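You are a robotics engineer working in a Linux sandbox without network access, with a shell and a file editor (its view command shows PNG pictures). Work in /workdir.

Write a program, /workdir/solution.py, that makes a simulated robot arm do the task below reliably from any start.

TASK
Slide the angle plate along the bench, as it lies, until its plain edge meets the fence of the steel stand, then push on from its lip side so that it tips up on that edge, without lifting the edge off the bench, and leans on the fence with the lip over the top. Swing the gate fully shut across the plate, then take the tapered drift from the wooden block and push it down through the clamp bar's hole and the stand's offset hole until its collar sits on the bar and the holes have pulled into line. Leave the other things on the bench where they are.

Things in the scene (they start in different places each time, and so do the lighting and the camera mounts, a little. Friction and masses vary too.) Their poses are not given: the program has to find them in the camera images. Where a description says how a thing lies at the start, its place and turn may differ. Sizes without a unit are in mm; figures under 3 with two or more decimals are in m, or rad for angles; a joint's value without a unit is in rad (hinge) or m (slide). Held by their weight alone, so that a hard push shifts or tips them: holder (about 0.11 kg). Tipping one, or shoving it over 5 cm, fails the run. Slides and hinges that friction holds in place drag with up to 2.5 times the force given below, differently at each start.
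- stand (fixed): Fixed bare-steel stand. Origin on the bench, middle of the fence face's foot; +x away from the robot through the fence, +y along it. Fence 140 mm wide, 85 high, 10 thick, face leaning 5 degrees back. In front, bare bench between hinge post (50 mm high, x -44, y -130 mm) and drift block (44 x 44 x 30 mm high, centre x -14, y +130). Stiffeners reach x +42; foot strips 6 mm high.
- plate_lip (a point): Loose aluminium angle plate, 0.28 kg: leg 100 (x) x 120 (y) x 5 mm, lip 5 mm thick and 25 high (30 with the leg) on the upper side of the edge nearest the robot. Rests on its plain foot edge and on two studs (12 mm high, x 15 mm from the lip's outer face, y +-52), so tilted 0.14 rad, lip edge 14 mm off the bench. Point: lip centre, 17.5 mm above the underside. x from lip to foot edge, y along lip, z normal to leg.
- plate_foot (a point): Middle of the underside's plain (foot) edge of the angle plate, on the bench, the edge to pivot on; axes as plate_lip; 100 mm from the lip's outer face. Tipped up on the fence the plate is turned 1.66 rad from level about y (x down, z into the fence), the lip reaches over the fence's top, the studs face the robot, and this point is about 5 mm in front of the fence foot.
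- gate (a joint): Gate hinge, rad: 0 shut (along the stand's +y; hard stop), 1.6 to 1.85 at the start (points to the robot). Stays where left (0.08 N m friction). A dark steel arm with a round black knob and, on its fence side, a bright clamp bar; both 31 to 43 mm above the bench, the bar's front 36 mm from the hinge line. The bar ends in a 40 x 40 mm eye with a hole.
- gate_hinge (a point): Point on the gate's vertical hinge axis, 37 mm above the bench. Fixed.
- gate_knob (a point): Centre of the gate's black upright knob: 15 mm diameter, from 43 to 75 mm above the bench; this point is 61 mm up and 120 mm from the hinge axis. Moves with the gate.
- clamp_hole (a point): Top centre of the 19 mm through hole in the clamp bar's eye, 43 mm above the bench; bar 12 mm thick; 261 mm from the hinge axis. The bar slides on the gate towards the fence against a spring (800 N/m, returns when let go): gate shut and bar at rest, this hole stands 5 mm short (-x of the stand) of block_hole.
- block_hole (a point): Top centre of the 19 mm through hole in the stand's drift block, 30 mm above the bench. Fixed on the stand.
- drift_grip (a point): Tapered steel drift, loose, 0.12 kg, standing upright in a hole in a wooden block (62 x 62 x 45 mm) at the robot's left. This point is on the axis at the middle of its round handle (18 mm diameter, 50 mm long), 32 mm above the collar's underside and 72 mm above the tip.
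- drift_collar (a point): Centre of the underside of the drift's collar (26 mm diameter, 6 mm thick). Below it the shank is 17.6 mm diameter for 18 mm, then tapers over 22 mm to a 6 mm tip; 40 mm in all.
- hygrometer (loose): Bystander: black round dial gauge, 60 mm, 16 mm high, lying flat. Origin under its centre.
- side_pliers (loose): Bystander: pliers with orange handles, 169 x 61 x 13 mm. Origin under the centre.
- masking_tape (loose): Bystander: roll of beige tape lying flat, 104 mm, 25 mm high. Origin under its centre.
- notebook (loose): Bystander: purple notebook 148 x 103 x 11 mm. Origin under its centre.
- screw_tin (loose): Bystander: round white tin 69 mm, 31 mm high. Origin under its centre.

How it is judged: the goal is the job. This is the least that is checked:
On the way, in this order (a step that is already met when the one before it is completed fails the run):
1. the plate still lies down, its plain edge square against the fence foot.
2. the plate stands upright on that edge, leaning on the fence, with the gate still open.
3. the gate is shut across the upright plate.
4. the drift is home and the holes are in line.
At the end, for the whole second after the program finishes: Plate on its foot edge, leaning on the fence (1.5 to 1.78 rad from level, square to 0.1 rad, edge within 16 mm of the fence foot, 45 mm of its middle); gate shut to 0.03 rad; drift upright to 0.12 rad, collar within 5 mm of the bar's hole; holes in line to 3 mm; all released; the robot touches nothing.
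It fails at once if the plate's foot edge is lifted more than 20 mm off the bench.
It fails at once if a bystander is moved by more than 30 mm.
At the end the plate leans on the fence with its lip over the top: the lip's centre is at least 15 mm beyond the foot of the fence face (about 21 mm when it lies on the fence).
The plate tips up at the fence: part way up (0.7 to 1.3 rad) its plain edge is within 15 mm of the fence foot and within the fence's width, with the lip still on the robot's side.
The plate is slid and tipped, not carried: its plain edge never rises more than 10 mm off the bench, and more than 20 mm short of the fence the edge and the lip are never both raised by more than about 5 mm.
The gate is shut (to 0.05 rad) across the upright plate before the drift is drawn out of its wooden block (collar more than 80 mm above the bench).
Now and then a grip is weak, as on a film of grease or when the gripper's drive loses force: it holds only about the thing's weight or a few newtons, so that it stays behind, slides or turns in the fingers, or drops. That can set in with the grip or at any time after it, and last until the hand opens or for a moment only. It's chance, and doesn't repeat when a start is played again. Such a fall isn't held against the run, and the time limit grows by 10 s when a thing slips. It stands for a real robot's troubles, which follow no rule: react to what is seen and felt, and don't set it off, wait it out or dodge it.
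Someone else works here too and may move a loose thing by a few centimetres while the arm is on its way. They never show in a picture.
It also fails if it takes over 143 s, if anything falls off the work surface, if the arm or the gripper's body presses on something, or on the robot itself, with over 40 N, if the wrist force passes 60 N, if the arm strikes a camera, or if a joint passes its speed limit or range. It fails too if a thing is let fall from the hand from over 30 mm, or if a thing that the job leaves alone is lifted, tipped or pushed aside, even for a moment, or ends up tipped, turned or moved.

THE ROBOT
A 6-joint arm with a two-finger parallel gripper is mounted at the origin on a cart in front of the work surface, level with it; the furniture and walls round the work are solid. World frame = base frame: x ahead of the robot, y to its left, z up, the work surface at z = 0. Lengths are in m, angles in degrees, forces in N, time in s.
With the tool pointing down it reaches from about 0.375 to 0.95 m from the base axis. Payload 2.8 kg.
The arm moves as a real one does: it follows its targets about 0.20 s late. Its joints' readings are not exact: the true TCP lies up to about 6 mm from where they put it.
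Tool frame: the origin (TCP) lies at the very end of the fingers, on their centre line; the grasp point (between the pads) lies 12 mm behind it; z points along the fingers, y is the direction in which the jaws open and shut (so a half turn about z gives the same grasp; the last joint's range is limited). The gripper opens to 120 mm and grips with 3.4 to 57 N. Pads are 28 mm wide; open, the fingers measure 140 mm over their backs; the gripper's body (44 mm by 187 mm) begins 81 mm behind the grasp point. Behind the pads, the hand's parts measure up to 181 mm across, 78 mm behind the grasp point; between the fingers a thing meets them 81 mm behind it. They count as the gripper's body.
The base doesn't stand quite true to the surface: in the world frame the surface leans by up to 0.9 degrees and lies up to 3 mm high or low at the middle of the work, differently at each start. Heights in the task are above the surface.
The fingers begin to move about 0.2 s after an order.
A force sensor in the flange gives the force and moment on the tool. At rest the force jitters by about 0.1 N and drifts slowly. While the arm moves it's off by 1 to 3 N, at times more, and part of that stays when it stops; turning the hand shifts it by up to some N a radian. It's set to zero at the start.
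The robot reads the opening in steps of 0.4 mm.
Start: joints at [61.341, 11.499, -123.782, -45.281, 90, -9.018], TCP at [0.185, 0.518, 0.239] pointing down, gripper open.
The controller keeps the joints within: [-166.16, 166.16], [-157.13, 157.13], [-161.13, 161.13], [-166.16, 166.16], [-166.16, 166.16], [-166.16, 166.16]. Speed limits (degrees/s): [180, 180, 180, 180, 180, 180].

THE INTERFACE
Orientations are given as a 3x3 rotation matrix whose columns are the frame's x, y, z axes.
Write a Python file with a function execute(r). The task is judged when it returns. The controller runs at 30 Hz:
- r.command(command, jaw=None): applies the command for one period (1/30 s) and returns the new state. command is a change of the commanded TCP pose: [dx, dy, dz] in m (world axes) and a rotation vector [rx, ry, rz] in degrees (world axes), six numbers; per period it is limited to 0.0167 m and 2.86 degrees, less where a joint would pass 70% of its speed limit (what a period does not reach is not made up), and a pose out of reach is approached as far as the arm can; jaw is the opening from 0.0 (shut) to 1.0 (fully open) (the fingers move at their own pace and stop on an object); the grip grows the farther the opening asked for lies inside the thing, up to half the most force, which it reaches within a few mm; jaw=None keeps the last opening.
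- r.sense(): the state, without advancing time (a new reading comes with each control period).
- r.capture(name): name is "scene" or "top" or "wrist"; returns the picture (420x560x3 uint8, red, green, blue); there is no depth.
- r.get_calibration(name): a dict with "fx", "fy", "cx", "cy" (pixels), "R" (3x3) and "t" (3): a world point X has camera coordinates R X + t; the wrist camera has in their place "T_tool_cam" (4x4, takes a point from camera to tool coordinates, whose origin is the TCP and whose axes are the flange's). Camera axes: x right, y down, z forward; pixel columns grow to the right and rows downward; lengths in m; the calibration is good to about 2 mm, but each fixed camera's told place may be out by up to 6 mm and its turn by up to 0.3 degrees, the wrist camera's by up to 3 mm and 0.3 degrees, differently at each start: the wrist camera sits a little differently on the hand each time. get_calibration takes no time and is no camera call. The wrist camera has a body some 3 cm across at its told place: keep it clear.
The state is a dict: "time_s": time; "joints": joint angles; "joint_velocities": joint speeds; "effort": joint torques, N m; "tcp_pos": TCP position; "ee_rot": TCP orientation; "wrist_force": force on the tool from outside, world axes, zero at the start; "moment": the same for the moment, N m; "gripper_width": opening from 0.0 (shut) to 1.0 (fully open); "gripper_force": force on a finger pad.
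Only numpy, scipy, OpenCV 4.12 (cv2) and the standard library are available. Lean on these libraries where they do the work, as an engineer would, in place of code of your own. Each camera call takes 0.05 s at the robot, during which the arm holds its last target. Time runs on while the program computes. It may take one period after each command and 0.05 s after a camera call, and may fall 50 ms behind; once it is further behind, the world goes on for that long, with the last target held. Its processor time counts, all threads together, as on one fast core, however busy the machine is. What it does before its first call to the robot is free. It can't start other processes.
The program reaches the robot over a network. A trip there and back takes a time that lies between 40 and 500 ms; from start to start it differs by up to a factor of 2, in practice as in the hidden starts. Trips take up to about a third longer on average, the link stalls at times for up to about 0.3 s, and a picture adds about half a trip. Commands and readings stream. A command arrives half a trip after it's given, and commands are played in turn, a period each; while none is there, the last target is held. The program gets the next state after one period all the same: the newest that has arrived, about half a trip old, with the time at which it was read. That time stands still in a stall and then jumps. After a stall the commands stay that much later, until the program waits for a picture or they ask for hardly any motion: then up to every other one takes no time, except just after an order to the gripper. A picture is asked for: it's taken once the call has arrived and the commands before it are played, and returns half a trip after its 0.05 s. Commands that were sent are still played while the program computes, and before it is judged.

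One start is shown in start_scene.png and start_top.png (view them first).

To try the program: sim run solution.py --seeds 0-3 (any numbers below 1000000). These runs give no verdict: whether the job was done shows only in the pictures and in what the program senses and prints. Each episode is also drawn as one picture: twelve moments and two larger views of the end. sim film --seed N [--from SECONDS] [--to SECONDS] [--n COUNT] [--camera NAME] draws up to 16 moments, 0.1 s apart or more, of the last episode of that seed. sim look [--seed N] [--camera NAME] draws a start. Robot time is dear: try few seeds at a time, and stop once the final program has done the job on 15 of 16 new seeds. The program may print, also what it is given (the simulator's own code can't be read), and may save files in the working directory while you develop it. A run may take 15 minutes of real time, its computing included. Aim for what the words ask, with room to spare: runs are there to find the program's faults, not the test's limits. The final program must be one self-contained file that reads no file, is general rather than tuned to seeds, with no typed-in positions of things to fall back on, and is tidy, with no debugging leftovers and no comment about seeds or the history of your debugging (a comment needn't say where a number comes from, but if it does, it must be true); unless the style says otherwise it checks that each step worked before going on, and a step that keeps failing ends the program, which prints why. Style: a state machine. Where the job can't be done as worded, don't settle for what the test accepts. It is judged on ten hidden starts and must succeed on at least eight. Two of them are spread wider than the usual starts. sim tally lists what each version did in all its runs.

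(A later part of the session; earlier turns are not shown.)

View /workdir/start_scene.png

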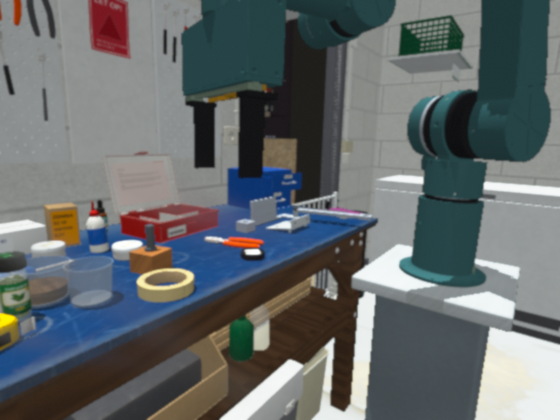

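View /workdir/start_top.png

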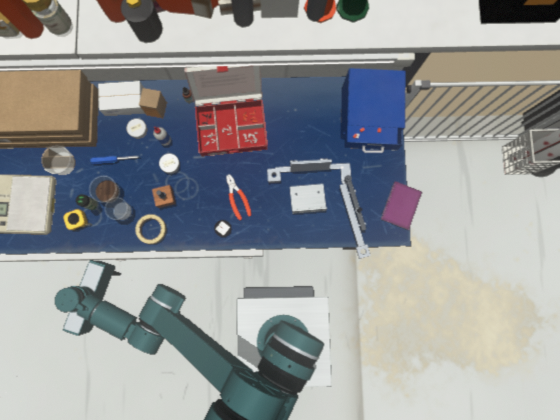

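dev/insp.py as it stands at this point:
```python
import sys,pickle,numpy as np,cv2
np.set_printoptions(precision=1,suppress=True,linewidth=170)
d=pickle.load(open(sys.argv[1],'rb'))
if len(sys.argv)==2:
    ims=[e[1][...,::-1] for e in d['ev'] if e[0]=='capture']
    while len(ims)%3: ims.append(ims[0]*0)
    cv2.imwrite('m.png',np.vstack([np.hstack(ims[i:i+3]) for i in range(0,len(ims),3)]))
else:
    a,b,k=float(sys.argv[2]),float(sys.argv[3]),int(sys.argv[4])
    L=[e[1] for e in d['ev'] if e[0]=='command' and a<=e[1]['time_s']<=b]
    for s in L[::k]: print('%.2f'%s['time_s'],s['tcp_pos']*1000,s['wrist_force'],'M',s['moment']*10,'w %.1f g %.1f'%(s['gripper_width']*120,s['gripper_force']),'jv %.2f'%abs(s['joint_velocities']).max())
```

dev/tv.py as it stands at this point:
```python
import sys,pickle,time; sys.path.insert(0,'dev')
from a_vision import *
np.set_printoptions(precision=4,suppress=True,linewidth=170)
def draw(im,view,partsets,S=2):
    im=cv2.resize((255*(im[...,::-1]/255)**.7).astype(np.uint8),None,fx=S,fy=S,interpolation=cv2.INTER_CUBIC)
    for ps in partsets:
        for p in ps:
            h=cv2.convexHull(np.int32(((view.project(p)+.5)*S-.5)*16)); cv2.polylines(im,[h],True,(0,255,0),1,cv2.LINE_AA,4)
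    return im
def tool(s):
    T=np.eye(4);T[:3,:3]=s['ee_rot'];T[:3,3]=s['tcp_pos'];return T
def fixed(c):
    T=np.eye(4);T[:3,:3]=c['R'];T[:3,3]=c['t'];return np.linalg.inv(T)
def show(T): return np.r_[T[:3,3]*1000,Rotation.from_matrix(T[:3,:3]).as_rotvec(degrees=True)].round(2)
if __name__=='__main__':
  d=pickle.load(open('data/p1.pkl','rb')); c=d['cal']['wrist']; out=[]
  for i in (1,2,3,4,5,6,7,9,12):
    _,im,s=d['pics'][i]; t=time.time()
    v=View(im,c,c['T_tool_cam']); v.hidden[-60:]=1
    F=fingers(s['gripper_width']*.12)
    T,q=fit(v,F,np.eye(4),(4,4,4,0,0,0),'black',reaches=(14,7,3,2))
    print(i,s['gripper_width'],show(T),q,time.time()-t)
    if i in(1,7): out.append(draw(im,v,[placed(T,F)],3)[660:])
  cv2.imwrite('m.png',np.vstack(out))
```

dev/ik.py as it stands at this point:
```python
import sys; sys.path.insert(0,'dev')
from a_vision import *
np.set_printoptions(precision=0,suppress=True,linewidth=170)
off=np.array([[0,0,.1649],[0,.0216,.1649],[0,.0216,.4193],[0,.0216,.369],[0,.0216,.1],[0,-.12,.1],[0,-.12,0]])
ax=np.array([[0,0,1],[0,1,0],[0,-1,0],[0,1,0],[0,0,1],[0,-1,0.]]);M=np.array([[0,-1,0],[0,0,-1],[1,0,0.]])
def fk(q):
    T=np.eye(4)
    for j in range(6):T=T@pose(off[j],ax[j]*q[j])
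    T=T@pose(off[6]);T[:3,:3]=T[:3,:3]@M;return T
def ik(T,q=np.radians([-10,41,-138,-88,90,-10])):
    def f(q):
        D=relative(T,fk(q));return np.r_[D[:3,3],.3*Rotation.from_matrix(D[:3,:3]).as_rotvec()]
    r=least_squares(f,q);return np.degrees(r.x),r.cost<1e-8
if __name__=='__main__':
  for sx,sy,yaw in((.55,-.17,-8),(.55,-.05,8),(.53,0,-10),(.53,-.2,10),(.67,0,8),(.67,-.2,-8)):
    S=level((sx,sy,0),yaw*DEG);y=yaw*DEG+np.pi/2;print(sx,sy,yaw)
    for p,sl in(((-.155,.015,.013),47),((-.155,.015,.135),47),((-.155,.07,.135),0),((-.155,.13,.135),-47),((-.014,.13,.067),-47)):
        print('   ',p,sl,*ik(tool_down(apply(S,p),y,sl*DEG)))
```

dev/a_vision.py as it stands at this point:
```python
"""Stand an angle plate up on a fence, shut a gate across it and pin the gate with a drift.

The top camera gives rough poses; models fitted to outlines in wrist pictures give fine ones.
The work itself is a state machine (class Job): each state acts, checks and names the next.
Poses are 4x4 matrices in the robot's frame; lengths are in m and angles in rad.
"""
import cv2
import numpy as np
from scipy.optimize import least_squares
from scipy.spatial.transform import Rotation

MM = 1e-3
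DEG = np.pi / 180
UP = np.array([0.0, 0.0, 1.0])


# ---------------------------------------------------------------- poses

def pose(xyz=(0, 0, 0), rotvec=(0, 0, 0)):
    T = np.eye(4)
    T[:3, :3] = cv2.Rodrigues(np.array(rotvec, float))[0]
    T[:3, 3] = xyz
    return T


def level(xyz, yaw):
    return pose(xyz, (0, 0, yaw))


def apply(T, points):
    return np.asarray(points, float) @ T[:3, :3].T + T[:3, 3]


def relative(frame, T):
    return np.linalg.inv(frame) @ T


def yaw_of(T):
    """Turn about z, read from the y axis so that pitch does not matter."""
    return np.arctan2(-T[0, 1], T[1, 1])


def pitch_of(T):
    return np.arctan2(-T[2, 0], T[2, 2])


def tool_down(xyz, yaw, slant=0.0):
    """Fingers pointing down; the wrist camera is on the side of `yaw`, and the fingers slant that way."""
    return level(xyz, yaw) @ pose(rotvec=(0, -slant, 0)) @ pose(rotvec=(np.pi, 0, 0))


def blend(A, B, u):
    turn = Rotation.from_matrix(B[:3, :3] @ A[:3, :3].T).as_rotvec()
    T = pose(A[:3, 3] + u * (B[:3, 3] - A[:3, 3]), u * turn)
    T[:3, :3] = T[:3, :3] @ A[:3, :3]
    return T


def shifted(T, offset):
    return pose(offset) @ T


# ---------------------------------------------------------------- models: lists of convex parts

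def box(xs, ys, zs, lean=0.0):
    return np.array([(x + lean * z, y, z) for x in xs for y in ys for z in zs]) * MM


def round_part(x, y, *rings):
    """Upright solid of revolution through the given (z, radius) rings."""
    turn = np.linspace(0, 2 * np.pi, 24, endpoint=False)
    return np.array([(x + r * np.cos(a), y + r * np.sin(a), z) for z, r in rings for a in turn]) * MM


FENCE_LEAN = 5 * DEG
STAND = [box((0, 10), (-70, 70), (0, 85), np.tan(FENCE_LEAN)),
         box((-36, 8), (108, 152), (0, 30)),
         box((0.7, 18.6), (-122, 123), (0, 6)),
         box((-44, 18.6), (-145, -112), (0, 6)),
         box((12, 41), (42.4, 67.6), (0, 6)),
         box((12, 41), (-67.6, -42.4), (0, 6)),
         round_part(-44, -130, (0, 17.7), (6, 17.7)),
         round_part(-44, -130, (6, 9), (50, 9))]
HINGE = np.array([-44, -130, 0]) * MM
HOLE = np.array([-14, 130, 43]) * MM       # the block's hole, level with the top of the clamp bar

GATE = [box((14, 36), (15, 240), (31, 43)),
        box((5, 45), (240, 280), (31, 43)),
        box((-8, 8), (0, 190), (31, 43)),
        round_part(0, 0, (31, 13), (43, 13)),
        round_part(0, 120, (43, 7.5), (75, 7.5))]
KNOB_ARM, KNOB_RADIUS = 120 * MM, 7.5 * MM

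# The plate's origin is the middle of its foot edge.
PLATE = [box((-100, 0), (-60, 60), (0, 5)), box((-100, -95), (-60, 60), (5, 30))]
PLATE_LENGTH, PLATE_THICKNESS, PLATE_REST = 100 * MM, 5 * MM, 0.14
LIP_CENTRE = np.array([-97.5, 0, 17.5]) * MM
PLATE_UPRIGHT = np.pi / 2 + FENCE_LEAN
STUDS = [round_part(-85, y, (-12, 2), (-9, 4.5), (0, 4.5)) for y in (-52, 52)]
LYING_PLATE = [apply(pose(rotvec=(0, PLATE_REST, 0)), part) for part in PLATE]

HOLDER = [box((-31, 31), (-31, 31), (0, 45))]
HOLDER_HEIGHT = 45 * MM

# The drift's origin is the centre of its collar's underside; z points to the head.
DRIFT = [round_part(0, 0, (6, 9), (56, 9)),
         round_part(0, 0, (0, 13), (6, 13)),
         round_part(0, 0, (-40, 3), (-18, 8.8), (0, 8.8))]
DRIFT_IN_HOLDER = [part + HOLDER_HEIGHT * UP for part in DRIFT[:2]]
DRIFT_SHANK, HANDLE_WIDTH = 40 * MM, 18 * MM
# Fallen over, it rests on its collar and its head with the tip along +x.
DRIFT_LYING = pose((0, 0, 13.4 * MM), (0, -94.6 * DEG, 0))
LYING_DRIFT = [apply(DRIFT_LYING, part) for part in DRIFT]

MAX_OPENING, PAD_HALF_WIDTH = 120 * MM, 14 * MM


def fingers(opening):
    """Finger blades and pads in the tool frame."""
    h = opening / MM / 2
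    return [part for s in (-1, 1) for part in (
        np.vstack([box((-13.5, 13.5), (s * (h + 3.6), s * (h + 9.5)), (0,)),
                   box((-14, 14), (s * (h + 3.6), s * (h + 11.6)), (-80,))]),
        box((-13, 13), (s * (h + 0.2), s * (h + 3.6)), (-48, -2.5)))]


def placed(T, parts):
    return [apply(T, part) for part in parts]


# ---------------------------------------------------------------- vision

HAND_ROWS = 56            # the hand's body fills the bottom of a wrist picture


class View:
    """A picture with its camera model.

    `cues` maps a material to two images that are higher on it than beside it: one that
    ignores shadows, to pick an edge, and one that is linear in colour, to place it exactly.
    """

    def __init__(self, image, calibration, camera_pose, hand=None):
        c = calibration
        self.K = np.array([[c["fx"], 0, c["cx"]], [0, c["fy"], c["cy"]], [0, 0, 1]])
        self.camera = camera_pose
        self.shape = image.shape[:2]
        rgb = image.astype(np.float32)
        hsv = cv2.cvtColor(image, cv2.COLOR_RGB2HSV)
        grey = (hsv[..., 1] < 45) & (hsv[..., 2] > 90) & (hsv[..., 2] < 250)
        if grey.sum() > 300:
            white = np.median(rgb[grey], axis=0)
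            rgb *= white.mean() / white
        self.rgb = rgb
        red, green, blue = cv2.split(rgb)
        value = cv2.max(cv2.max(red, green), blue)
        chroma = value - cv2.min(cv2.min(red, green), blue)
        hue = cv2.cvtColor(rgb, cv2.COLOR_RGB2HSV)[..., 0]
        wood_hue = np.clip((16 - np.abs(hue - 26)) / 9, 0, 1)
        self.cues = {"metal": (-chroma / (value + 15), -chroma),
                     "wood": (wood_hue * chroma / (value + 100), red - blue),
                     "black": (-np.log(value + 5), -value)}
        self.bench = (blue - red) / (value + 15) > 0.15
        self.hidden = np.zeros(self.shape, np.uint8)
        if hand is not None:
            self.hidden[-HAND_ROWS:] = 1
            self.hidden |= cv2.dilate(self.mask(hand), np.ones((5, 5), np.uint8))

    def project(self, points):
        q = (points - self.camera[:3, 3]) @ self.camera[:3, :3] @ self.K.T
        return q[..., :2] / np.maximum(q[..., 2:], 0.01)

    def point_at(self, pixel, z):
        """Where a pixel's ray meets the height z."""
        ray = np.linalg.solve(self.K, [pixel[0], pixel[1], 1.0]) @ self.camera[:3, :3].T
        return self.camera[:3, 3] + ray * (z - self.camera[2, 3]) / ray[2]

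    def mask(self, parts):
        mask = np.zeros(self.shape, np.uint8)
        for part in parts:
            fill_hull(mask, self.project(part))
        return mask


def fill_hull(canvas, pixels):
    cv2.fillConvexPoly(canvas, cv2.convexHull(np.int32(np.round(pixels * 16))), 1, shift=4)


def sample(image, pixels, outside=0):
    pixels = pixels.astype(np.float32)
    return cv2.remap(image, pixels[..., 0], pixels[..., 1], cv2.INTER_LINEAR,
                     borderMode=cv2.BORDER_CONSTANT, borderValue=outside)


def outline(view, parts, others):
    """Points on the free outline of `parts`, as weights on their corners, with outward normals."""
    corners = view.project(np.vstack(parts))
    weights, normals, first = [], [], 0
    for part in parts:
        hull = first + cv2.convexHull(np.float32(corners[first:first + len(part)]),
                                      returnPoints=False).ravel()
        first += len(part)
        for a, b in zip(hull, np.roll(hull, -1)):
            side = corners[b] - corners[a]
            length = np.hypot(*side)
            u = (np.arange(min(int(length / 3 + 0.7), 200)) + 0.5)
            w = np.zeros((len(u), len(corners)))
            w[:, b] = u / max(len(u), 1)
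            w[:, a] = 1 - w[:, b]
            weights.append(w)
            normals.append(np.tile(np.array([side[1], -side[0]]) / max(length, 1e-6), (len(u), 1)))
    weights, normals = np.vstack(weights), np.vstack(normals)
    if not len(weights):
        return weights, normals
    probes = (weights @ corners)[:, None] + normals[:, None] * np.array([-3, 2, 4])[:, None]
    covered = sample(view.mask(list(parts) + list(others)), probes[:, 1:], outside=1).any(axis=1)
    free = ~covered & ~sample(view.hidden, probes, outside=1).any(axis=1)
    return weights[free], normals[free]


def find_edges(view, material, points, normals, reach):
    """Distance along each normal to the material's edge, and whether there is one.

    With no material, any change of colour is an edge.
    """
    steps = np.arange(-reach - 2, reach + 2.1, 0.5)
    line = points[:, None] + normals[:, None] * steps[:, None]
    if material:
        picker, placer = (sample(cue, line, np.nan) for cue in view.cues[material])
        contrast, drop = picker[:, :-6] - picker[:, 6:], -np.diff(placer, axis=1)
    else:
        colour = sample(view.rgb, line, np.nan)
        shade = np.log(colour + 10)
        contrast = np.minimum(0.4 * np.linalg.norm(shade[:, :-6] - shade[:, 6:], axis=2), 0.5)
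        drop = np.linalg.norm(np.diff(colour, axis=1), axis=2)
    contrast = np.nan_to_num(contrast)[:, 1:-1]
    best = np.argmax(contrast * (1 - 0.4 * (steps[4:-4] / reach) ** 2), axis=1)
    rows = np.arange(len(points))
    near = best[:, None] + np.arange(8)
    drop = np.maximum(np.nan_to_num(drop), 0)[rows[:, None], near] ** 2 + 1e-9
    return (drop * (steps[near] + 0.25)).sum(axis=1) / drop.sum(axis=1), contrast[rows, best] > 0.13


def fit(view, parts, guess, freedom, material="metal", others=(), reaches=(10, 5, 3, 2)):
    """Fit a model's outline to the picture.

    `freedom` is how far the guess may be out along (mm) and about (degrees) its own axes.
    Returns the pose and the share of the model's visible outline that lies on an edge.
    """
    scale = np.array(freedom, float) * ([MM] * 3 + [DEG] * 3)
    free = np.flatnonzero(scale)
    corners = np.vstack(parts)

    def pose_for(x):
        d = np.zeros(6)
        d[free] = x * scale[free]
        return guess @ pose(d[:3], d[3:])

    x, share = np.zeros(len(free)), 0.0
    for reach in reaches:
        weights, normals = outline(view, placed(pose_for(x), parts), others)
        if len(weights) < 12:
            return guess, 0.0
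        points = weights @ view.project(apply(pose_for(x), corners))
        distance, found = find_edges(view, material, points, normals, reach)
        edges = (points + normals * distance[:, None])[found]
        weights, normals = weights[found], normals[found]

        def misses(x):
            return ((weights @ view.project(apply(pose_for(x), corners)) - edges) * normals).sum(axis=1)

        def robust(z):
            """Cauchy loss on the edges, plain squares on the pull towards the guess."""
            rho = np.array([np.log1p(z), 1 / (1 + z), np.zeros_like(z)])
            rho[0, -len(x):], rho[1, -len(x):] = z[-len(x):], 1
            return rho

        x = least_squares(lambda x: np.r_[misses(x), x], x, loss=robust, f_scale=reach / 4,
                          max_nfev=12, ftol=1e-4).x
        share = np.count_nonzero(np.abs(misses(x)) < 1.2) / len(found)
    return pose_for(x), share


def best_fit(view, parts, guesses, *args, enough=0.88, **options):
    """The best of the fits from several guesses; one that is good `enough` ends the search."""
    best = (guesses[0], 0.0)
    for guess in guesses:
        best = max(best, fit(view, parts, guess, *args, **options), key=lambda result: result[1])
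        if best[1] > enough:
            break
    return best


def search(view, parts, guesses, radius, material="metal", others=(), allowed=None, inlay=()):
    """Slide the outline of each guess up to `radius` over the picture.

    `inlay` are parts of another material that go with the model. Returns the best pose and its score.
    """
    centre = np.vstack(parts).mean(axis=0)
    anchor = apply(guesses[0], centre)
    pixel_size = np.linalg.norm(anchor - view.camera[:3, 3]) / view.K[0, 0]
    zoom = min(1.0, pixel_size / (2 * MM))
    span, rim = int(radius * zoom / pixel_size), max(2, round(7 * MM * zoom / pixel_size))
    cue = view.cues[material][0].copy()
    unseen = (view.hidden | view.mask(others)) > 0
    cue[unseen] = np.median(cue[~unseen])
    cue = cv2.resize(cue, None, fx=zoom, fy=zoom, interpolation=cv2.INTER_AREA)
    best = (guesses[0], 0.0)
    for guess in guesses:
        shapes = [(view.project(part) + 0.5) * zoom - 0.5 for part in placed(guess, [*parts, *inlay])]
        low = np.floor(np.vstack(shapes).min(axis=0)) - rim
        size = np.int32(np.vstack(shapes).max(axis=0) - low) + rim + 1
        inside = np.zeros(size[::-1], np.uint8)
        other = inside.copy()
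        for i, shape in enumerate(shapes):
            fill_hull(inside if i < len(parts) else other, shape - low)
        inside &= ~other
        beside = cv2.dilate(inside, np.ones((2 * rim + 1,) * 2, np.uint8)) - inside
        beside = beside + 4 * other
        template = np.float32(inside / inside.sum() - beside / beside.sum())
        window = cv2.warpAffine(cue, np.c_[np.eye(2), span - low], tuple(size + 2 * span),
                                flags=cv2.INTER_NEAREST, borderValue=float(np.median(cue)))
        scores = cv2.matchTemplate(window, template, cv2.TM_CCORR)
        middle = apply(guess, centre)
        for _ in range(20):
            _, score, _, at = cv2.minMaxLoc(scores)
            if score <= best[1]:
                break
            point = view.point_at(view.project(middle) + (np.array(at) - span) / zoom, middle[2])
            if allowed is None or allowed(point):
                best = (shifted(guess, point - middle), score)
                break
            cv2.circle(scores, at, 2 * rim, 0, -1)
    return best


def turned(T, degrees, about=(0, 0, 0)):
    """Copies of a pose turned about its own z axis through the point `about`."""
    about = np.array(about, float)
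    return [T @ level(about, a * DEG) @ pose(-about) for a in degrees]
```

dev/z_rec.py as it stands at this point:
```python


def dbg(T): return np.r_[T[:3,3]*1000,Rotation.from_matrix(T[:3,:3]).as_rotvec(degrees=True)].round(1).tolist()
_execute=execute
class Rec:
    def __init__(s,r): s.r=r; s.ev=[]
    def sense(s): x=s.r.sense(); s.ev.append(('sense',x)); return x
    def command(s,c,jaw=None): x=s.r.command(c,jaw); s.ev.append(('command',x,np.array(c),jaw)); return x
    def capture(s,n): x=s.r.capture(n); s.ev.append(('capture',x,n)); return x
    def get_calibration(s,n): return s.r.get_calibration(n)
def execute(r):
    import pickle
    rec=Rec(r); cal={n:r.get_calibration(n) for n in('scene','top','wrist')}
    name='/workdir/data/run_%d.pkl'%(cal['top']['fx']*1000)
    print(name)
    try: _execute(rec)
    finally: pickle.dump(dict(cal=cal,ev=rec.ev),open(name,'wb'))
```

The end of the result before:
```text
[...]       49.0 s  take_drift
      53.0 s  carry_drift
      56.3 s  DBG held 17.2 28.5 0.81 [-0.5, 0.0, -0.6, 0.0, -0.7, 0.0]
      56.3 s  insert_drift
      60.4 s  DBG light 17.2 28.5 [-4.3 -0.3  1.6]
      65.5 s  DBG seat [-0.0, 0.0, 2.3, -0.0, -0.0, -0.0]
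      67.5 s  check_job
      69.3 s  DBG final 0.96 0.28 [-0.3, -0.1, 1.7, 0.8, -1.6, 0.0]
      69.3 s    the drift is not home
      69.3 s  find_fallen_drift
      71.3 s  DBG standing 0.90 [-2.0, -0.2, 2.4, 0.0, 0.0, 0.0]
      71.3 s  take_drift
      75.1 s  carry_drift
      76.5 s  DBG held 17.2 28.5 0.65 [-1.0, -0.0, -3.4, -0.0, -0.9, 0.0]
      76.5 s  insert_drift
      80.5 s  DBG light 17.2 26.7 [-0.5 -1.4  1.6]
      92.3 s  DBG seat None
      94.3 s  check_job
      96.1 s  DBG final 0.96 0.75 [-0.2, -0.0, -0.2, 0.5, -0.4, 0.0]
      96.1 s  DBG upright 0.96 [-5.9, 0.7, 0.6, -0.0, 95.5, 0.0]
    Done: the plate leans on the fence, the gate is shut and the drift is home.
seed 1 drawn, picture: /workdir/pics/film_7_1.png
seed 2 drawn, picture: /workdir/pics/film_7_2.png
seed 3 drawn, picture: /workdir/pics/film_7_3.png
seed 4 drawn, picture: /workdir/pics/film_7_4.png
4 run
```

```bash
cd /workdir; python3 dev/insp.py data/run_446924.pkl 56 68 6;echo; python3 dev/insp.py data/run_446924.pkl 77 94 9; python3 - <<'E'
import pickle,cv2,numpy as np
d=pickle.load(open('data/run_446924.pkl','rb'))
ims=[e[1][...,::-1] for e in d['ev'] if e[0]=='capture'];print(len(ims))
cv2.imwrite('m.png',np.vstack([np.hstack([cv2.resize(ims[k][80:380,60:460],None,fx=2,fy=2,interpolation=cv2.INTER_CUBIC) for k in r]) for r in((5,6),(7,8),(9,10))]))
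E
```

View /workdir/m.png

```text
56.02 [584.4  94.2 110.4] [-3.5  0.  -0.3] M [-0.   0.3 -0.2] w 17.2 g 28.5 jv 10.29
56.21 [583.6  94.2  98.6] [-3.2  0.1 -0.2] M [ 0.   0.3 -0.1] w 17.2 g 28.5 jv 10.39
56.38 [583.4  94.2  89.7] [-3.8 -0.1 -0.8] M [-0.   0.3 -0.3] w 17.2 g 28.5 jv 7.61
56.62 [583.4  94.2  83.8] [-3.1  0.  -1.3] M [ 0.   0.4 -0.1] w 17.2 g 28.5 jv 2.26
56.81 [583.4  94.2  81.7] [-3.4  0.3 -0. ] M [-0.   0.3 -0.2] w 17.2 g 28.5 jv 2.06
57.01 [582.4  94.2  77.3] [-4.   0.2 -0.6] M [ 0.   0.4 -0.2] w 17.2 g 28.5 jv 3.02
57.22 [584.6  94.2  74.3] [-3.7  0.8 -0.7] M [-0.1  0.7  0. ] w 17.2 g 28.5 jv 2.35
57.40 [585.8  94.2  72.7] [-4.6  0.5  0.1] M [-0.3  3.1 -0. ] w 17.2 g 28.5 jv 0.95
57.61 [586.5  94.2  71.7] [-5.4  0.6  0.7] M [-0.5  4.4 -0.1] w 17.2 g 28.5 jv 1.52
57.82 [586.6  94.2  69. ] [-5.2 -0.   1.1] M [-0.7  5.9 -0.1] w 17.2 g 28.5 jv 2.47
58.01 [586.4  94.2  65.3] [-6.7  0.1 -0.6] M [-0.8  6.9  0. ] w 17.2 g 28.5 jv 3.09
58.19 [586.6  94.2  61.9] [-7.3  0.2 -0.1] M [-0.8  7.5 -0.1] w 17.2 g 28.5 jv 2.86
58.34 [586.7  94.2  59.2] [-6.8  0.7 -0.2] M [-0.8  7.8 -0. ] w 17.2 g 28.5 jv 2.87
58.58 [586.8  94.2  56. ] [-6.6 -0.5 -0.1] M [-0.9  8.  -0.2] w 17.2 g 28.5 jv 1.84
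58.81 [586.8  94.2  54.6] [-6.3 -0.5 -0.4] M [-0.9  8.2 -0.1] w 17.2 g 28.5 jv 0.39
58.98 [586.9  94.2  54.5] [-6.7 -0.2 -0.6] M [-0.9  8.4 -0.1] w 17.2 g 28.5 jv 1.46
59.15 [586.9  94.1  54.5] [-6.4 -0.1 -0.5] M [-0.8  8.3 -0.2] w 17.2 g 28.5 jv 0.20
59.38 [586.9  94.2  54.4] [-6.5  0.1 -0.4] M [-0.8  8.4 -0.2] w 17.2 g 28.5 jv 0.15
59.62 [586.8  94.3  54. ] [-6.3 -0.2 -0.6] M [-2.1  8.2 -0.2] w 17.2 g 28.5 jv 0.35
59.80 [586.8  94.5  53.7] [-6.6 -0.7 -0.3] M [-1.9  8.2 -0.1] w 17.2 g 28.5 jv 0.19
60.02 [586.8  94.5  53.3] [-6.6 -0.8 -0.3] M [-1.9  8.2 -0.2] w 17.2 g 28.5 jv 0.37
60.20 [586.7  94.5  53.1] [-6.9 -0.8 -0.6] M [-1.9  8.1 -0.1] w 17.2 g 28.5 jv 0.30
60.41 [586.7  94.5  52.7] [-7.1 -0.9 -0.7] M [-1.9  7.9 -0.3] w 17.2 g 28.5 jv 0.26
60.62 [587.1  94.5  52.6] [-7.2 -0.7 -0.6] M [-1.7  8.8 -0.2] w 17.2 g 28.5 jv 0.30
60.78 [587.   94.5  52.3] [-7.5 -0.9 -0.6] M [-1.8  8.6 -0.2] w 17.2 g 28.5 jv 0.32
61.00 [587.   94.5  52. ] [-7.2 -0.6 -0.1] M [-1.8  8.5 -0.2] w 17.2 g 28.5 jv 0.41
61.20 [586.9  94.6  51.7] [-7.5 -0.9 -0.1] M [-2.5  8.4 -0.2] w 17.2 g 28.5 jv 0.37
61.29 [586.9  94.5  51.5] [-7.6 -1.1 -0. ] M [-2.7  8.4 -0.2] w 17.2 g 28.5 jv 0.43
61.62 [586.8  94.6  51. ] [-7.2 -1.6  0.3] M [-3.   8.2 -0.2] w 17.2 g 28.5 jv 0.19
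61.81 [586.8  94.6  50.7] [-6.9 -1.4  0.3] M [-3.3  8.  -0.2] w 17.2 g 28.5 jv 0.40
62.01 [586.7  94.6  50.3] [-6.8 -1.4  0.5] M [-3.4  7.9 -0.3] w 17.2 g 28.5 jv 0.20
62.11 [586.7  94.6  50.2] [-6.9 -1.6  0.3] M [-3.4  7.9 -0.2] w 17.2 g 28.5 jv 0.20
62.42 [586.6  94.6  49.6] [-6.6 -1.4  0.2] M [-3.5  7.8 -0.2] w 17.2 g 28.5 jv 0.18
62.58 [586.6  94.6  49.4] [-6.8 -1.8 -0. ] M [-3.6  8.1 -0.2] w 17.2 g 28.5 jv 0.55
62.79 [586.9  94.6  49.2] [-6.2 -1.7 -0.4] M [-3.6  8.4 -0.2] w 17.2 g 28.5 jv 1.50
63.00 [587.   94.6  49.1] [-6.  -1.7 -0.2] M [-3.5  8.6 -0.3] w 17.2 g 28.5 jv 0.26
63.21 [587.3  94.7  49. ] [-6.5 -1.3  1.3] M [-3.4  8.9 -0.2] w 17.2 g 28.5 jv 0.33
63.42 [587.4  94.7  48.9] [-7.4 -1.5  3.7] M [-3.4 10.1 -0.2] w 17.2 g 28.5 jv 0.30
63.56 [587.5  94.7  48.8] [-8.1 -1.4  5.9] M [-3.6 12.4 -0.4] w 17.2 g 28.5 jv 0.39
63.82 [587.6  94.7  48.7] [-10.   -1.5   8.9] M [-3.8 16.3 -0.2] w 17.2 g 28.5 jv 0.23
64.00 [587.7  94.7  48.7] [-10.7  -1.5  10.2] M [-3.9 18.  -0.2] w 17.2 g 28.5 jv 0.19
64.19 [587.8  94.7  48.6] [-12.1  -1.2  12.3] M [-4.1 20.6 -0.2] w 17.2 g 28.5 jv 0.40
64.41 [587.8  94.7  48.6] [-12.2  -1.9  12.9] M [-4.2 20.7 -0.1] w 17.2 g 28.5 jv 0.09
64.60 [587.8  94.7  48.7] [-12.6  -1.9  13. ] M [-4.1 20.8 -0.2] w 17.2 g 28.5 jv 0.19
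64.79 [588.4  95.5  48.5] [-2.8  0.3  0.9] M [ 0.3 -0.2 -0.2] w 42.2 g 0.0 jv 1.66
65.00 [588.3  95.3  48.4] [-2.8  0.5  0.5] M [-0.1 -0.  -0.1] w 50.1 g 0.0 jv 1.16
65.19 [587.3  95.4  47.6] [-3.1  0.3 -0. ] M [ 0.4  0.2 -0.2] w 50.1 g 0.0 jv 1.32
65.41 [587.8  94.9  50. ] [-2.7  0.2 -0.6] M [-0.   0.3 -0.1] w 50.1 g 0.0 jv 2.80
65.59 [588.7  94.8  60.3] [-3.   0.4 -0.5] M [-0.2  0.1 -0.1] w 50.1 g 0.0 jv 13.74
65.78 [587.6  94.8  79.9] [-3.7 -0.1 -0. ] M [ 0.1  0.4 -0.3] w 50.1 g 0.0 jv 16.20
65.91 [587.4  94.8  91.7] [-3.8 -0.2 -0.6] M [ 0.1  0.6 -0.2] w 50.1 g 0.0 jv 10.92
66.21 [584.8  94.7 112.9] [-3.9  0.6 -1.3] M [ 0.1  0.4 -0.2] w 50.1 g 0.0 jv 17.99
66.40 [583.5  94.7 130.2] [-3.9 -0.2  0.4] M [ 0.   0.4 -0.3] w 50.1 g 0.0 jv 8.12
66.58 [584.5  85.7 138.6] [-3.8  1.3  1.1] M [ 0.4  0.1 -0.1] w 78.9 g 0.0 jv 17.34
66.81 [579.3  51.8 150.9] [-3.8  0.4 -0.2] M [ 0.   0.2 -0. ] w 119.2 g 0.0 jv 26.77
67.00 [573.5  22.4 161. ] [-3.6  0.3  0.8] M [-0.3  0.2  0. ] w 120.0 g 0.0 jv 21.40

77.01 [584.3  94.1  88.4] [-3.9  0.5 -0.1] M [-0.1 -0.  -0.1] w 17.2 g 28.5 jv 1.34
77.36 [586.1  94.1  83.9] [-4.   1.2  0.4] M [ 0.   0.7 -0. ] w 17.2 g 28.5 jv 3.07
77.64 [587.2  94.1  79. ] [-5.1 -0.8  0.4] M [-0.2  4.3 -0.2] w 17.2 g 28.5 jv 1.79
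77.94 [587.9  94.2  77.3] [-6.  -0.  -0.2] M [ 0.1  6.4 -0.2] w 17.2 g 28.5 jv 1.08
78.27 [587.9  94.4  73.6] [-6.3 -0.1  0.8] M [-0.   7.9 -0.2] w 17.2 g 28.5 jv 2.42
78.53 [589.4  94.2  69.8] [-3.  -0.1  1.4] M [-0.7 -1.9 -0.1] w 17.2 g 28.5 jv 2.81
78.86 [589.5  94.2  64.1] [-0.3 -0.6  1.9] M [-1.  -7.6 -0. ] w 17.2 g 28.5 jv 2.18
79.14 [589.6  94.1  61.1] [2.3 0.3 2.8] M [ -1.  -12.2  -0.1] w 17.2 g 28.5 jv 0.70
79.41 [589.6  94.2  60.6] [ 2.2 -0.1  3.3] M [ -1.  -12.9  -0.1] w 17.2 g 28.5 jv 0.17
79.74 [589.6  94.2  60.6] [ 2.3 -0.2  3.2] M [ -0.9 -12.9  -0.1] w 17.2 g 28.5 jv 0.14
80.07 [589.6  94.2  60.6] [ 2.4 -0.5  3.2] M [ -0.8 -12.9  -0.1] w 17.2 g 28.5 jv 0.09
80.36 [589.6  94.2  60.6] [ 2.1 -0.1  3.3] M [ -0.9 -13.   -0.1] w 17.2 g 28.5 jv 0.17
80.67 [589.6  94.2  60.6] [ 2.3 -0.3  3. ] M [ -0.9 -12.9  -0.1] w 17.2 g 28.5 jv 0.23
80.97 [589.6  94.2  60.6] [ 2.1 -0.   3.2] M [ -0.9 -12.9  -0.1] w 17.2 g 28.5 jv 0.16
81.23 [589.6  94.2  60.6] [ 2.1 -0.2  3.5] M [ -0.9 -12.8  -0.1] w 17.2 g 28.5 jv 0.10
81.53 [589.2  94.2  59.4] [2.4 0.3 1.7] M [ -0.7 -15.3  -0.2] w 17.2 g 28.5 jv 0.35
81.82 [589.2  94.1  59. ] [2.6 0.7 1.8] M [ -0.8 -15.2  -0. ] w 17.2 g 28.5 jv 0.23
82.14 [589.2  94.1  58.5] [2.5 0.  1.3] M [ -0.9 -15.7  -0.2] w 17.2 g 28.5 jv 0.29
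82.46 [589.2  94.1  58.1] [2.7 0.  1.1] M [ -1.  -15.6  -0.1] w 17.2 g 28.5 jv 0.31
82.62 [589.2  94.1  57.8] [ 2.3 -0.3  1.7] M [ -1.1 -15.9  -0.2] w 17.2 g 28.5 jv 0.37
83.05 [589.2  94.1  57.2] [3.2 0.  1.3] M [ -1.  -16.2  -0.1] w 17.2 g 28.5 jv 0.29
83.34 [589.2  94.1  56.7] [ 3.6 -0.1  0.9] M [ -0.9 -16.3  -0.3] w 17.2 g 28.5 jv 0.23
83.60 [589.1  94.1  56.3] [3.2 0.4 0.9] M [ -1.  -16.4  -0.1] w 17.2 g 28.5 jv 0.39
83.94 [588.9  94.1  55.7] [2.4 0.2 2.1] M [ -1.  -14.7  -0.2] w 17.2 g 28.5 jv 0.37
84.20 [589.1  94.1  55.7] [ 0.9 -0.3  4.4] M [ -1.1 -11.7  -0.2] w 17.2 g 28.5 jv 0.18
84.53 [589.3  94.1  55.5] [-0.6 -0.2  8.2] M [-1.3 -7.8 -0.1] w 17.2 g 28.5 jv 0.22
84.85 [589.5  94.2  55.4] [-2.4 -0.4 11.2] M [-1.3 -4.4 -0.1] w 17.2 g 28.5 jv 0.24
85.16 [589.6  94.2  55.4] [-3.  -0.1 12.2] M [-1.4 -3.1 -0.1] w 17.2 g 28.5 jv 0.20
85.45 [589.6  94.2  55.4] [-2.8  0.  12.5] M [-1.4 -3.1 -0.1] w 17.2 g 28.5 jv 0.13
85.77 [587.1  94.5  53.2] [-3.1  0.2  2. ] M [-0.2 -0.5 -0.1] w 49.7 g 0.0 jv 1.60
86.04 [587.1  94.6  54.1] [-3.6  0.3 -0.1] M [ 0.1  0.1 -0. ] w 50.1 g 0.0 jv 0.85
86.33 [587.9  94.5  63.4] [-2.7  0.6 -0.6] M [-0.   0.2 -0.1] w 50.1 g 0.0 jv 12.02
86.63 [589.3  94.6  95.3] [-3.1 -0.3 -0.3] M [-0.   0.1 -0.2] w 50.1 g 0.0 jv 12.44
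86.94 [586.9  94.4 113.7] [-3.8 -0.5 -1. ] M [ 0.1  0.3 -0.2] w 50.1 g 0.0 jv 14.20
87.24 [588.6  94.4 135.8] [-4.1  1.8 -0.4] M [ 1.2  0.4 -0.1] w 56.1 g 0.0 jv 10.17
87.54 [582.   56.8 150.1] [-2.9  2.   0.2] M [0.2 0.1 0.1] w 118.5 g 0.0 jv 26.62
87.82 [572.9  16.3 163.8] [-3.5  0.6  1.4] M [-0.4  0.2 -0. ] w 120.0 g 0.0 jv 17.26
88.82 [567.    2.3 165.5] [-2.8  0.7  0.5] M [0.1 0.2 0. ] w 120.0 g 0.0 jv 0.19
89.08 [567.    2.3 165.5] [-3.1  0.1 -0.2] M [-0.3  0.1 -0. ] w 120.0 g 0.0 jv 9.29
89.38 [566.9  27.8 160.3] [-3.1  1.3  1.3] M [-0.2 -0.  -0.1] w 120.0 g 0.0 jv 22.13
89.68 [565.9  74.3 147.4] [-4.   0.1  0.2] M [ 0.4  0.1 -0.2] w 120.0 g 0.0 jv 21.75
90.71 [571.3  94.6 145. ] [-3.7 -0.1 -0.2] M [ 0.   0.3 -0.1] w 120.0 g 0.0 jv 0.21
91.00 [571.9  94.6 144.3] [-3.3  0.7 -0.1] M [ 0.1  0.4 -0.1] w 120.0 g 0.0 jv 2.70
91.33 [579.2  94.8 121.8] [-4.1  0.1  0.6] M [-0.   0.1 -0.1] w 80.4 g 0.0 jv 17.04
91.57 [584.2  94.8 105.5] [-2.7 -0.   1. ] M [-0.1  0.  -0.2] w 80.0 g 0.0 jv 6.56
91.92 [585.3  94.9  80.6] [-3.4  0.1  1.2] M [-0.1  0.1 -0.2] w 80.0 g 0.0 jv 14.70
92.21 [584.8  94.8  58. ] [-3.7  1.  -0.2] M [ 0.1  0.1 -0. ] w 80.0 g 0.0 jv 6.34
92.49 [585.4  94.9  55.1] [-3.4  0.3 -0. ] M [-0.1  0.1 -0.1] w 80.0 g 0.0 jv 0.37
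92.82 [585.4  94.5  54.8] [-2.9 -1.5  0.5] M [-2.3 -0.2 -0.3] w 17.6 g 29.2 jv 0.45
93.12 [585.4  94.6  54.8] [-2.9 -1.8  1.2] M [-4.3  0.1 -0.2] w 17.2 g 28.5 jv 0.17
93.42 [585.4  94.7  54.7] [-2.9 -2.3  1.6] M [-6.   0.2 -0.3] w 17.2 g 28.5 jv 0.44
93.69 [585.3  94.7  54.9] [-1.7 -2.6 -1.6] M [-6.4 -3.3 -0.2] w 17.2 g 28.5 jv 3.45
18
```

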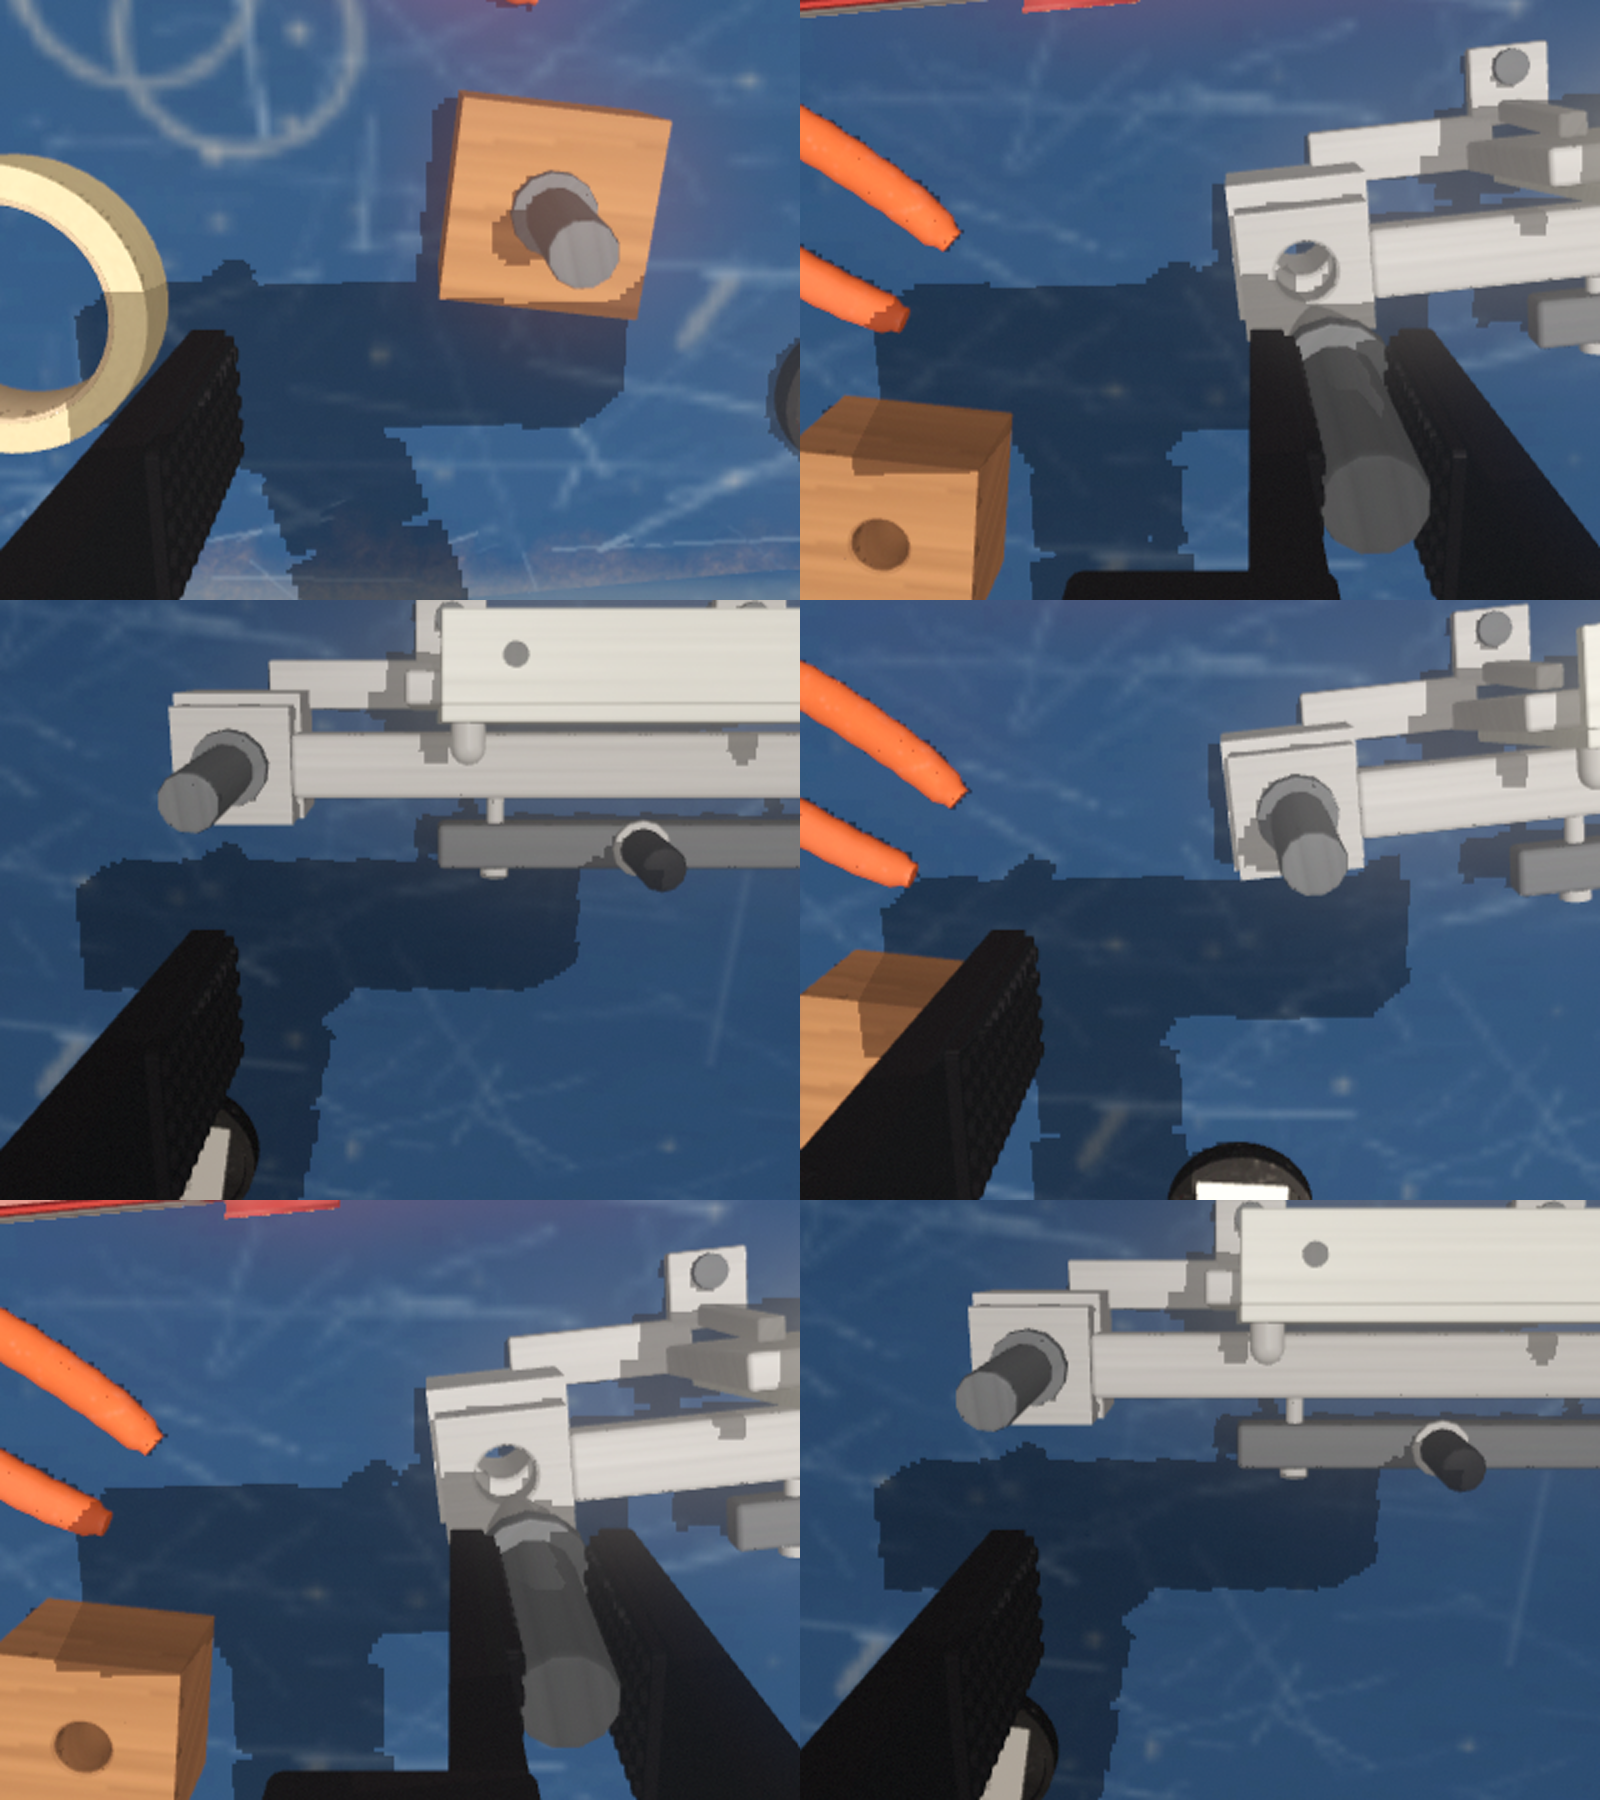

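```bash
cd /workdir; cp data/run_446924.pkl data/seed1_a.pkl; sed -i "s/%(cal\['top'\]\['fx'\]\*1000)/%(cal['top']['t'][0]*1e6%1e6)/" dev/z_rec.py
python3 - <<'E'
s=open('/workdir/dev/a_vision.py').read()
s=s.replace("""DRIFT = [round_part(0, 0, (6, 9), (56, 9)),
         round_part(0, 0, (0, 13), (6, 13)),
         round_part(0, 0, (-40, 3), (-18, 8.8), (0, 8.8))]""","""# It is drawn faceted, so its outline is a little slimmer than its nominal size.
DRIFT = [round_part(0, 0, (6, 8.9), (56, 8.9)),
         round_part(0, 0, (0, 12.85), (6, 12.85)),
         round_part(0, 0, (-40, 3), (-18, 8.7), (0, 8.7))]""")
open('/workdir/dev/a_vision.py','w').write(s)
E
cat > dev/t3.py <<'E'
import sys; sys.path.insert(0,'dev')
from tv import *
d=pickle.load(open('data/seed1_a.pkl','rb'));c=d['cal']['wrist'];ev=d['ev']
P=[(e[1],ev[i+1][1]) for i,e in enumerate(ev) if e[0]=='capture' and e[2]=='wrist']
M=pose((.0004,.0015,.0002))@c['T_tool_cam']
def V(i,k=4):
    im,s=P[i];T=tool(s);return im,View(im,c,T@M,placed(T,fingers(s['gripper_width']*.12)[:k])),T
S=pose((.6137,-.0333,-.0049),np.radians((-.3,.8,6.2)));G=S@level(HINGE,0);U=S@pose((-.006,0,0),(0,PLATE_UPRIGHT,0));out=[]
im,v,T=V(4);D,q=fit(v,DRIFT[:2],pose((.488,.2305,.040)),(1.5,1.5,2,0,0,0),reaches=(6,3,2));print(show(D),q)
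for i in(6,9,12,15):
    im,v,T=V(i)
    S1,q=fit(v,STAND,S,(3,3,1,0,0,0),others=placed(G,GATE)+placed(U,PLATE+STUDS)+placed(S@pose(HOLE),DRIFT))
    D0=S1@pose(HOLE)
    for dz in (0,6):
      D,q=fit(v,DRIFT[:2],D0@pose((-.001,0,dz*MM)),(1,.3,4,3,3,0),None,reaches=(8,4,2));print(i,show(relative(D0,D)),q)
    G1=S1@level(HINGE,0)
    B,q=fit(v,GATE[:2],G1@pose((.003,0,0)),(3,0,0,0,0,0),others=placed(S1,STAND)+placed(G1,GATE[2:])+placed(U,PLATE+STUDS)+placed(D,DRIFT));print('   bar',show(relative(G1,B)),q)
    U1,q=fit(v,PLATE+STUDS,U,(1, 8, 3, 1, 3, 0),others=placed(S1,STAND)+placed(G1,GATE));print('   plate',show(relative(S1,U1)),q)
    out.append(draw(im,v,[placed(B,GATE[:2]),placed(D,DRIFT[:2])],3)[300:700,300:1400])
IH=relative(tool_down((0,0,.016),0),np.eye(4))
for i in(5,8,11,14):
    im,v,T=V(i,2)
    for fr in((2,0,3,0,0,0),(2,0,3,0,3,0),(2,0,0,0,3,0)):
        D,q=fit(v,DRIFT,T@IH,fr,None);print(i,fr,show(relative(T@IH,D)),round(q,2))
cv2.imwrite('m.png',np.vstack(out[:2]))
E
python3 dev/t3.py
cat > dev/ik2.py <<'E'
import sys; sys.path.insert(0,'dev')
from ik import *
def rng(Ts):
    R=[ik(T) for T in Ts];Q=np.array([r[0] for r in R]);return Q.min(0)[2:],Q.max(0)[2:],all(r[1] for r in R)
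St=[level((x,y,0),a*DEG) for x in(.53,.67) for y in(-.22,0.02) for a in(-10,10)]
az=lambda p:np.arctan2(p[1],p[0])
for o in(70,80,90,100,110,120):
    print('pick',o,rng([tool_down(p:=apply(S,(-.15,.015,z)),az(p)+o*DEG,47*DEG) for S in St for z in(.013,.08)]))
for o in(50,60,70,80,90,100):
    print('place',o,rng([tool_down(p:=apply(S,(-.014,.13,z)),az(p)+o*DEG,-47*DEG) for S in St for z in(.06,.15)]))
E
python3 dev/ik2.py
```

View /workdir/m.png

```text
[488.8  230.57  36.9    0.     0.     0.  ] 0.8472222222222222
6 [-1.85  0.08 -0.21  1.28 -1.88 -0.  ] 1.0
6 [-1.78 -0.03  0.74  1.49 -1.75 -0.  ] 0.9859154929577465
   bar [ 3.53 -0.    0.    0.   -0.   -0.  ] 0.9583333333333334
   plate [-4.09  0.6  -0.27  0.03 94.68 -0.04] 0.5785714285714286
9 [-1.62  0.09  0.28  1.12 -1.57  0.  ] 0.9714285714285714
9 [-1.51 -0.03  1.43  1.38 -1.42  0.  ] 0.9714285714285714
   bar [ 3.54 -0.    0.    0.   -0.   -0.  ] 0.958041958041958
   plate [-3.85  0.7  -0.13  0.05 94.54 -0.05] 0.5774647887323944
12 [-1.79  0.07 -0.12  1.27 -1.65  0.  ] 1.0
12 [-1.68 -0.03  0.76  1.47 -1.57  0.  ] 0.971830985915493
   bar [ 3.63 -0.    0.    0.   -0.   -0.  ] 0.958041958041958
   plate [-3.79  0.67 -0.22  0.05 94.51 -0.05] 0.574468085106383
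15 [-1.69  0.07  0.6   1.39 -1.5  -0.  ] 0.9861111111111112
15 [-1.6  -0.03  1.44  1.57 -1.4   0.  ] 0.971830985915493
   bar [ 3.32  0.    0.    0.   -0.   -0.  ] 0.9507042253521126
   plate [-4.01  0.66 -0.16  0.05 94.61 -0.05] 0.5857142857142857
5 (2, 0, 3, 0, 0, 0) [ 0.25  0.    3.28 -0.   -0.   -0.  ] 0.64
5 (2, 0, 3, 0, 3, 0) [-0.69  0.    3.54 -0.    1.32  0.  ] 0.77
5 (2, 0, 0, 0, 3, 0) [-2.    0.    0.   -0.    0.12  0.  ] 0.39
8 (2, 0, 3, 0, 0, 0) [-2.17  0.   -2.06 -0.   -0.    0.  ] 0.67
8 (2, 0, 3, 0, 3, 0) [-0.99  0.   -2.1   0.   -1.4   0.  ] 0.79
8 (2, 0, 0, 0, 3, 0) [-0.19  0.    0.   -0.   -0.87 -0.  ] 0.59
11 (2, 0, 3, 0, 0, 0) [-1.77  0.   -1.39 -0.   -0.    0.  ] 0.66
11 (2, 0, 3, 0, 3, 0) [-0.91  0.   -1.72 -0.   -1.28  0.  ] 0.78
11 (2, 0, 0, 0, 3, 0) [-0.32  0.    0.   -0.   -0.77  0.  ] 0.62
14 (2, 0, 3, 0, 0, 0) [-1.44  0.   -1.17  0.    0.    0.  ] 0.63
14 (2, 0, 3, 0, 3, 0) [-0.89 -0.   -1.79  0.   -1.15  0.  ] 0.78
14 (2, 0, 0, 0, 3, 0) [-0.25 -0.    0.    0.   -0.65  0.  ] 0.59
pick 70 (array([-206., -272.,  133., -120.]), array([-127.,  -75.,  137., -101.]), True)
pick 80 (array([-215., -252.,  130., -129.]), array([-123.,  -57.,  134., -114.]), True)
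pick 90 (array([-224., -251.,  126., -138.]), array([-117.,  -41.,  131., -125.]), True)
pick 100 (array([-230., -248.,  122., -145.]), array([-111.,  -28.,  127., -135.]), True)
pick 110 (array([-134.,  -41.,  117., -151.]), array([-105.,  -18.,  123., -143.]), True)
pick 120 (array([-130.,  -34.,  113., -157.]), array([ -99.,   -9.,  118., -151.]), True)
place 50 (array([-108.,  -20.,   58.,  -36.]), array([-66.,  10.,  59., -35.]), True)
place 60 (array([-113.,  -30.,   53.,  -44.]), array([-74.,  -0.,  54., -43.]), True)
place 70 (array([-119.,  -42.,   49.,  -55.]), array([-83., -13.,  50., -52.]), True)
place 80 (array([-125.,  -56.,   46.,  -66.]), array([-91., -28.,  46., -63.]), True)
place 90 (array([-131.,  -74.,   43.,  -79.]), array([-98., -45.,  44., -76.]), True)
place 100 (array([-137.,  -95.,   43.,  -94.]), array([-102.,  -63.,   43.,  -90.]), True)
```

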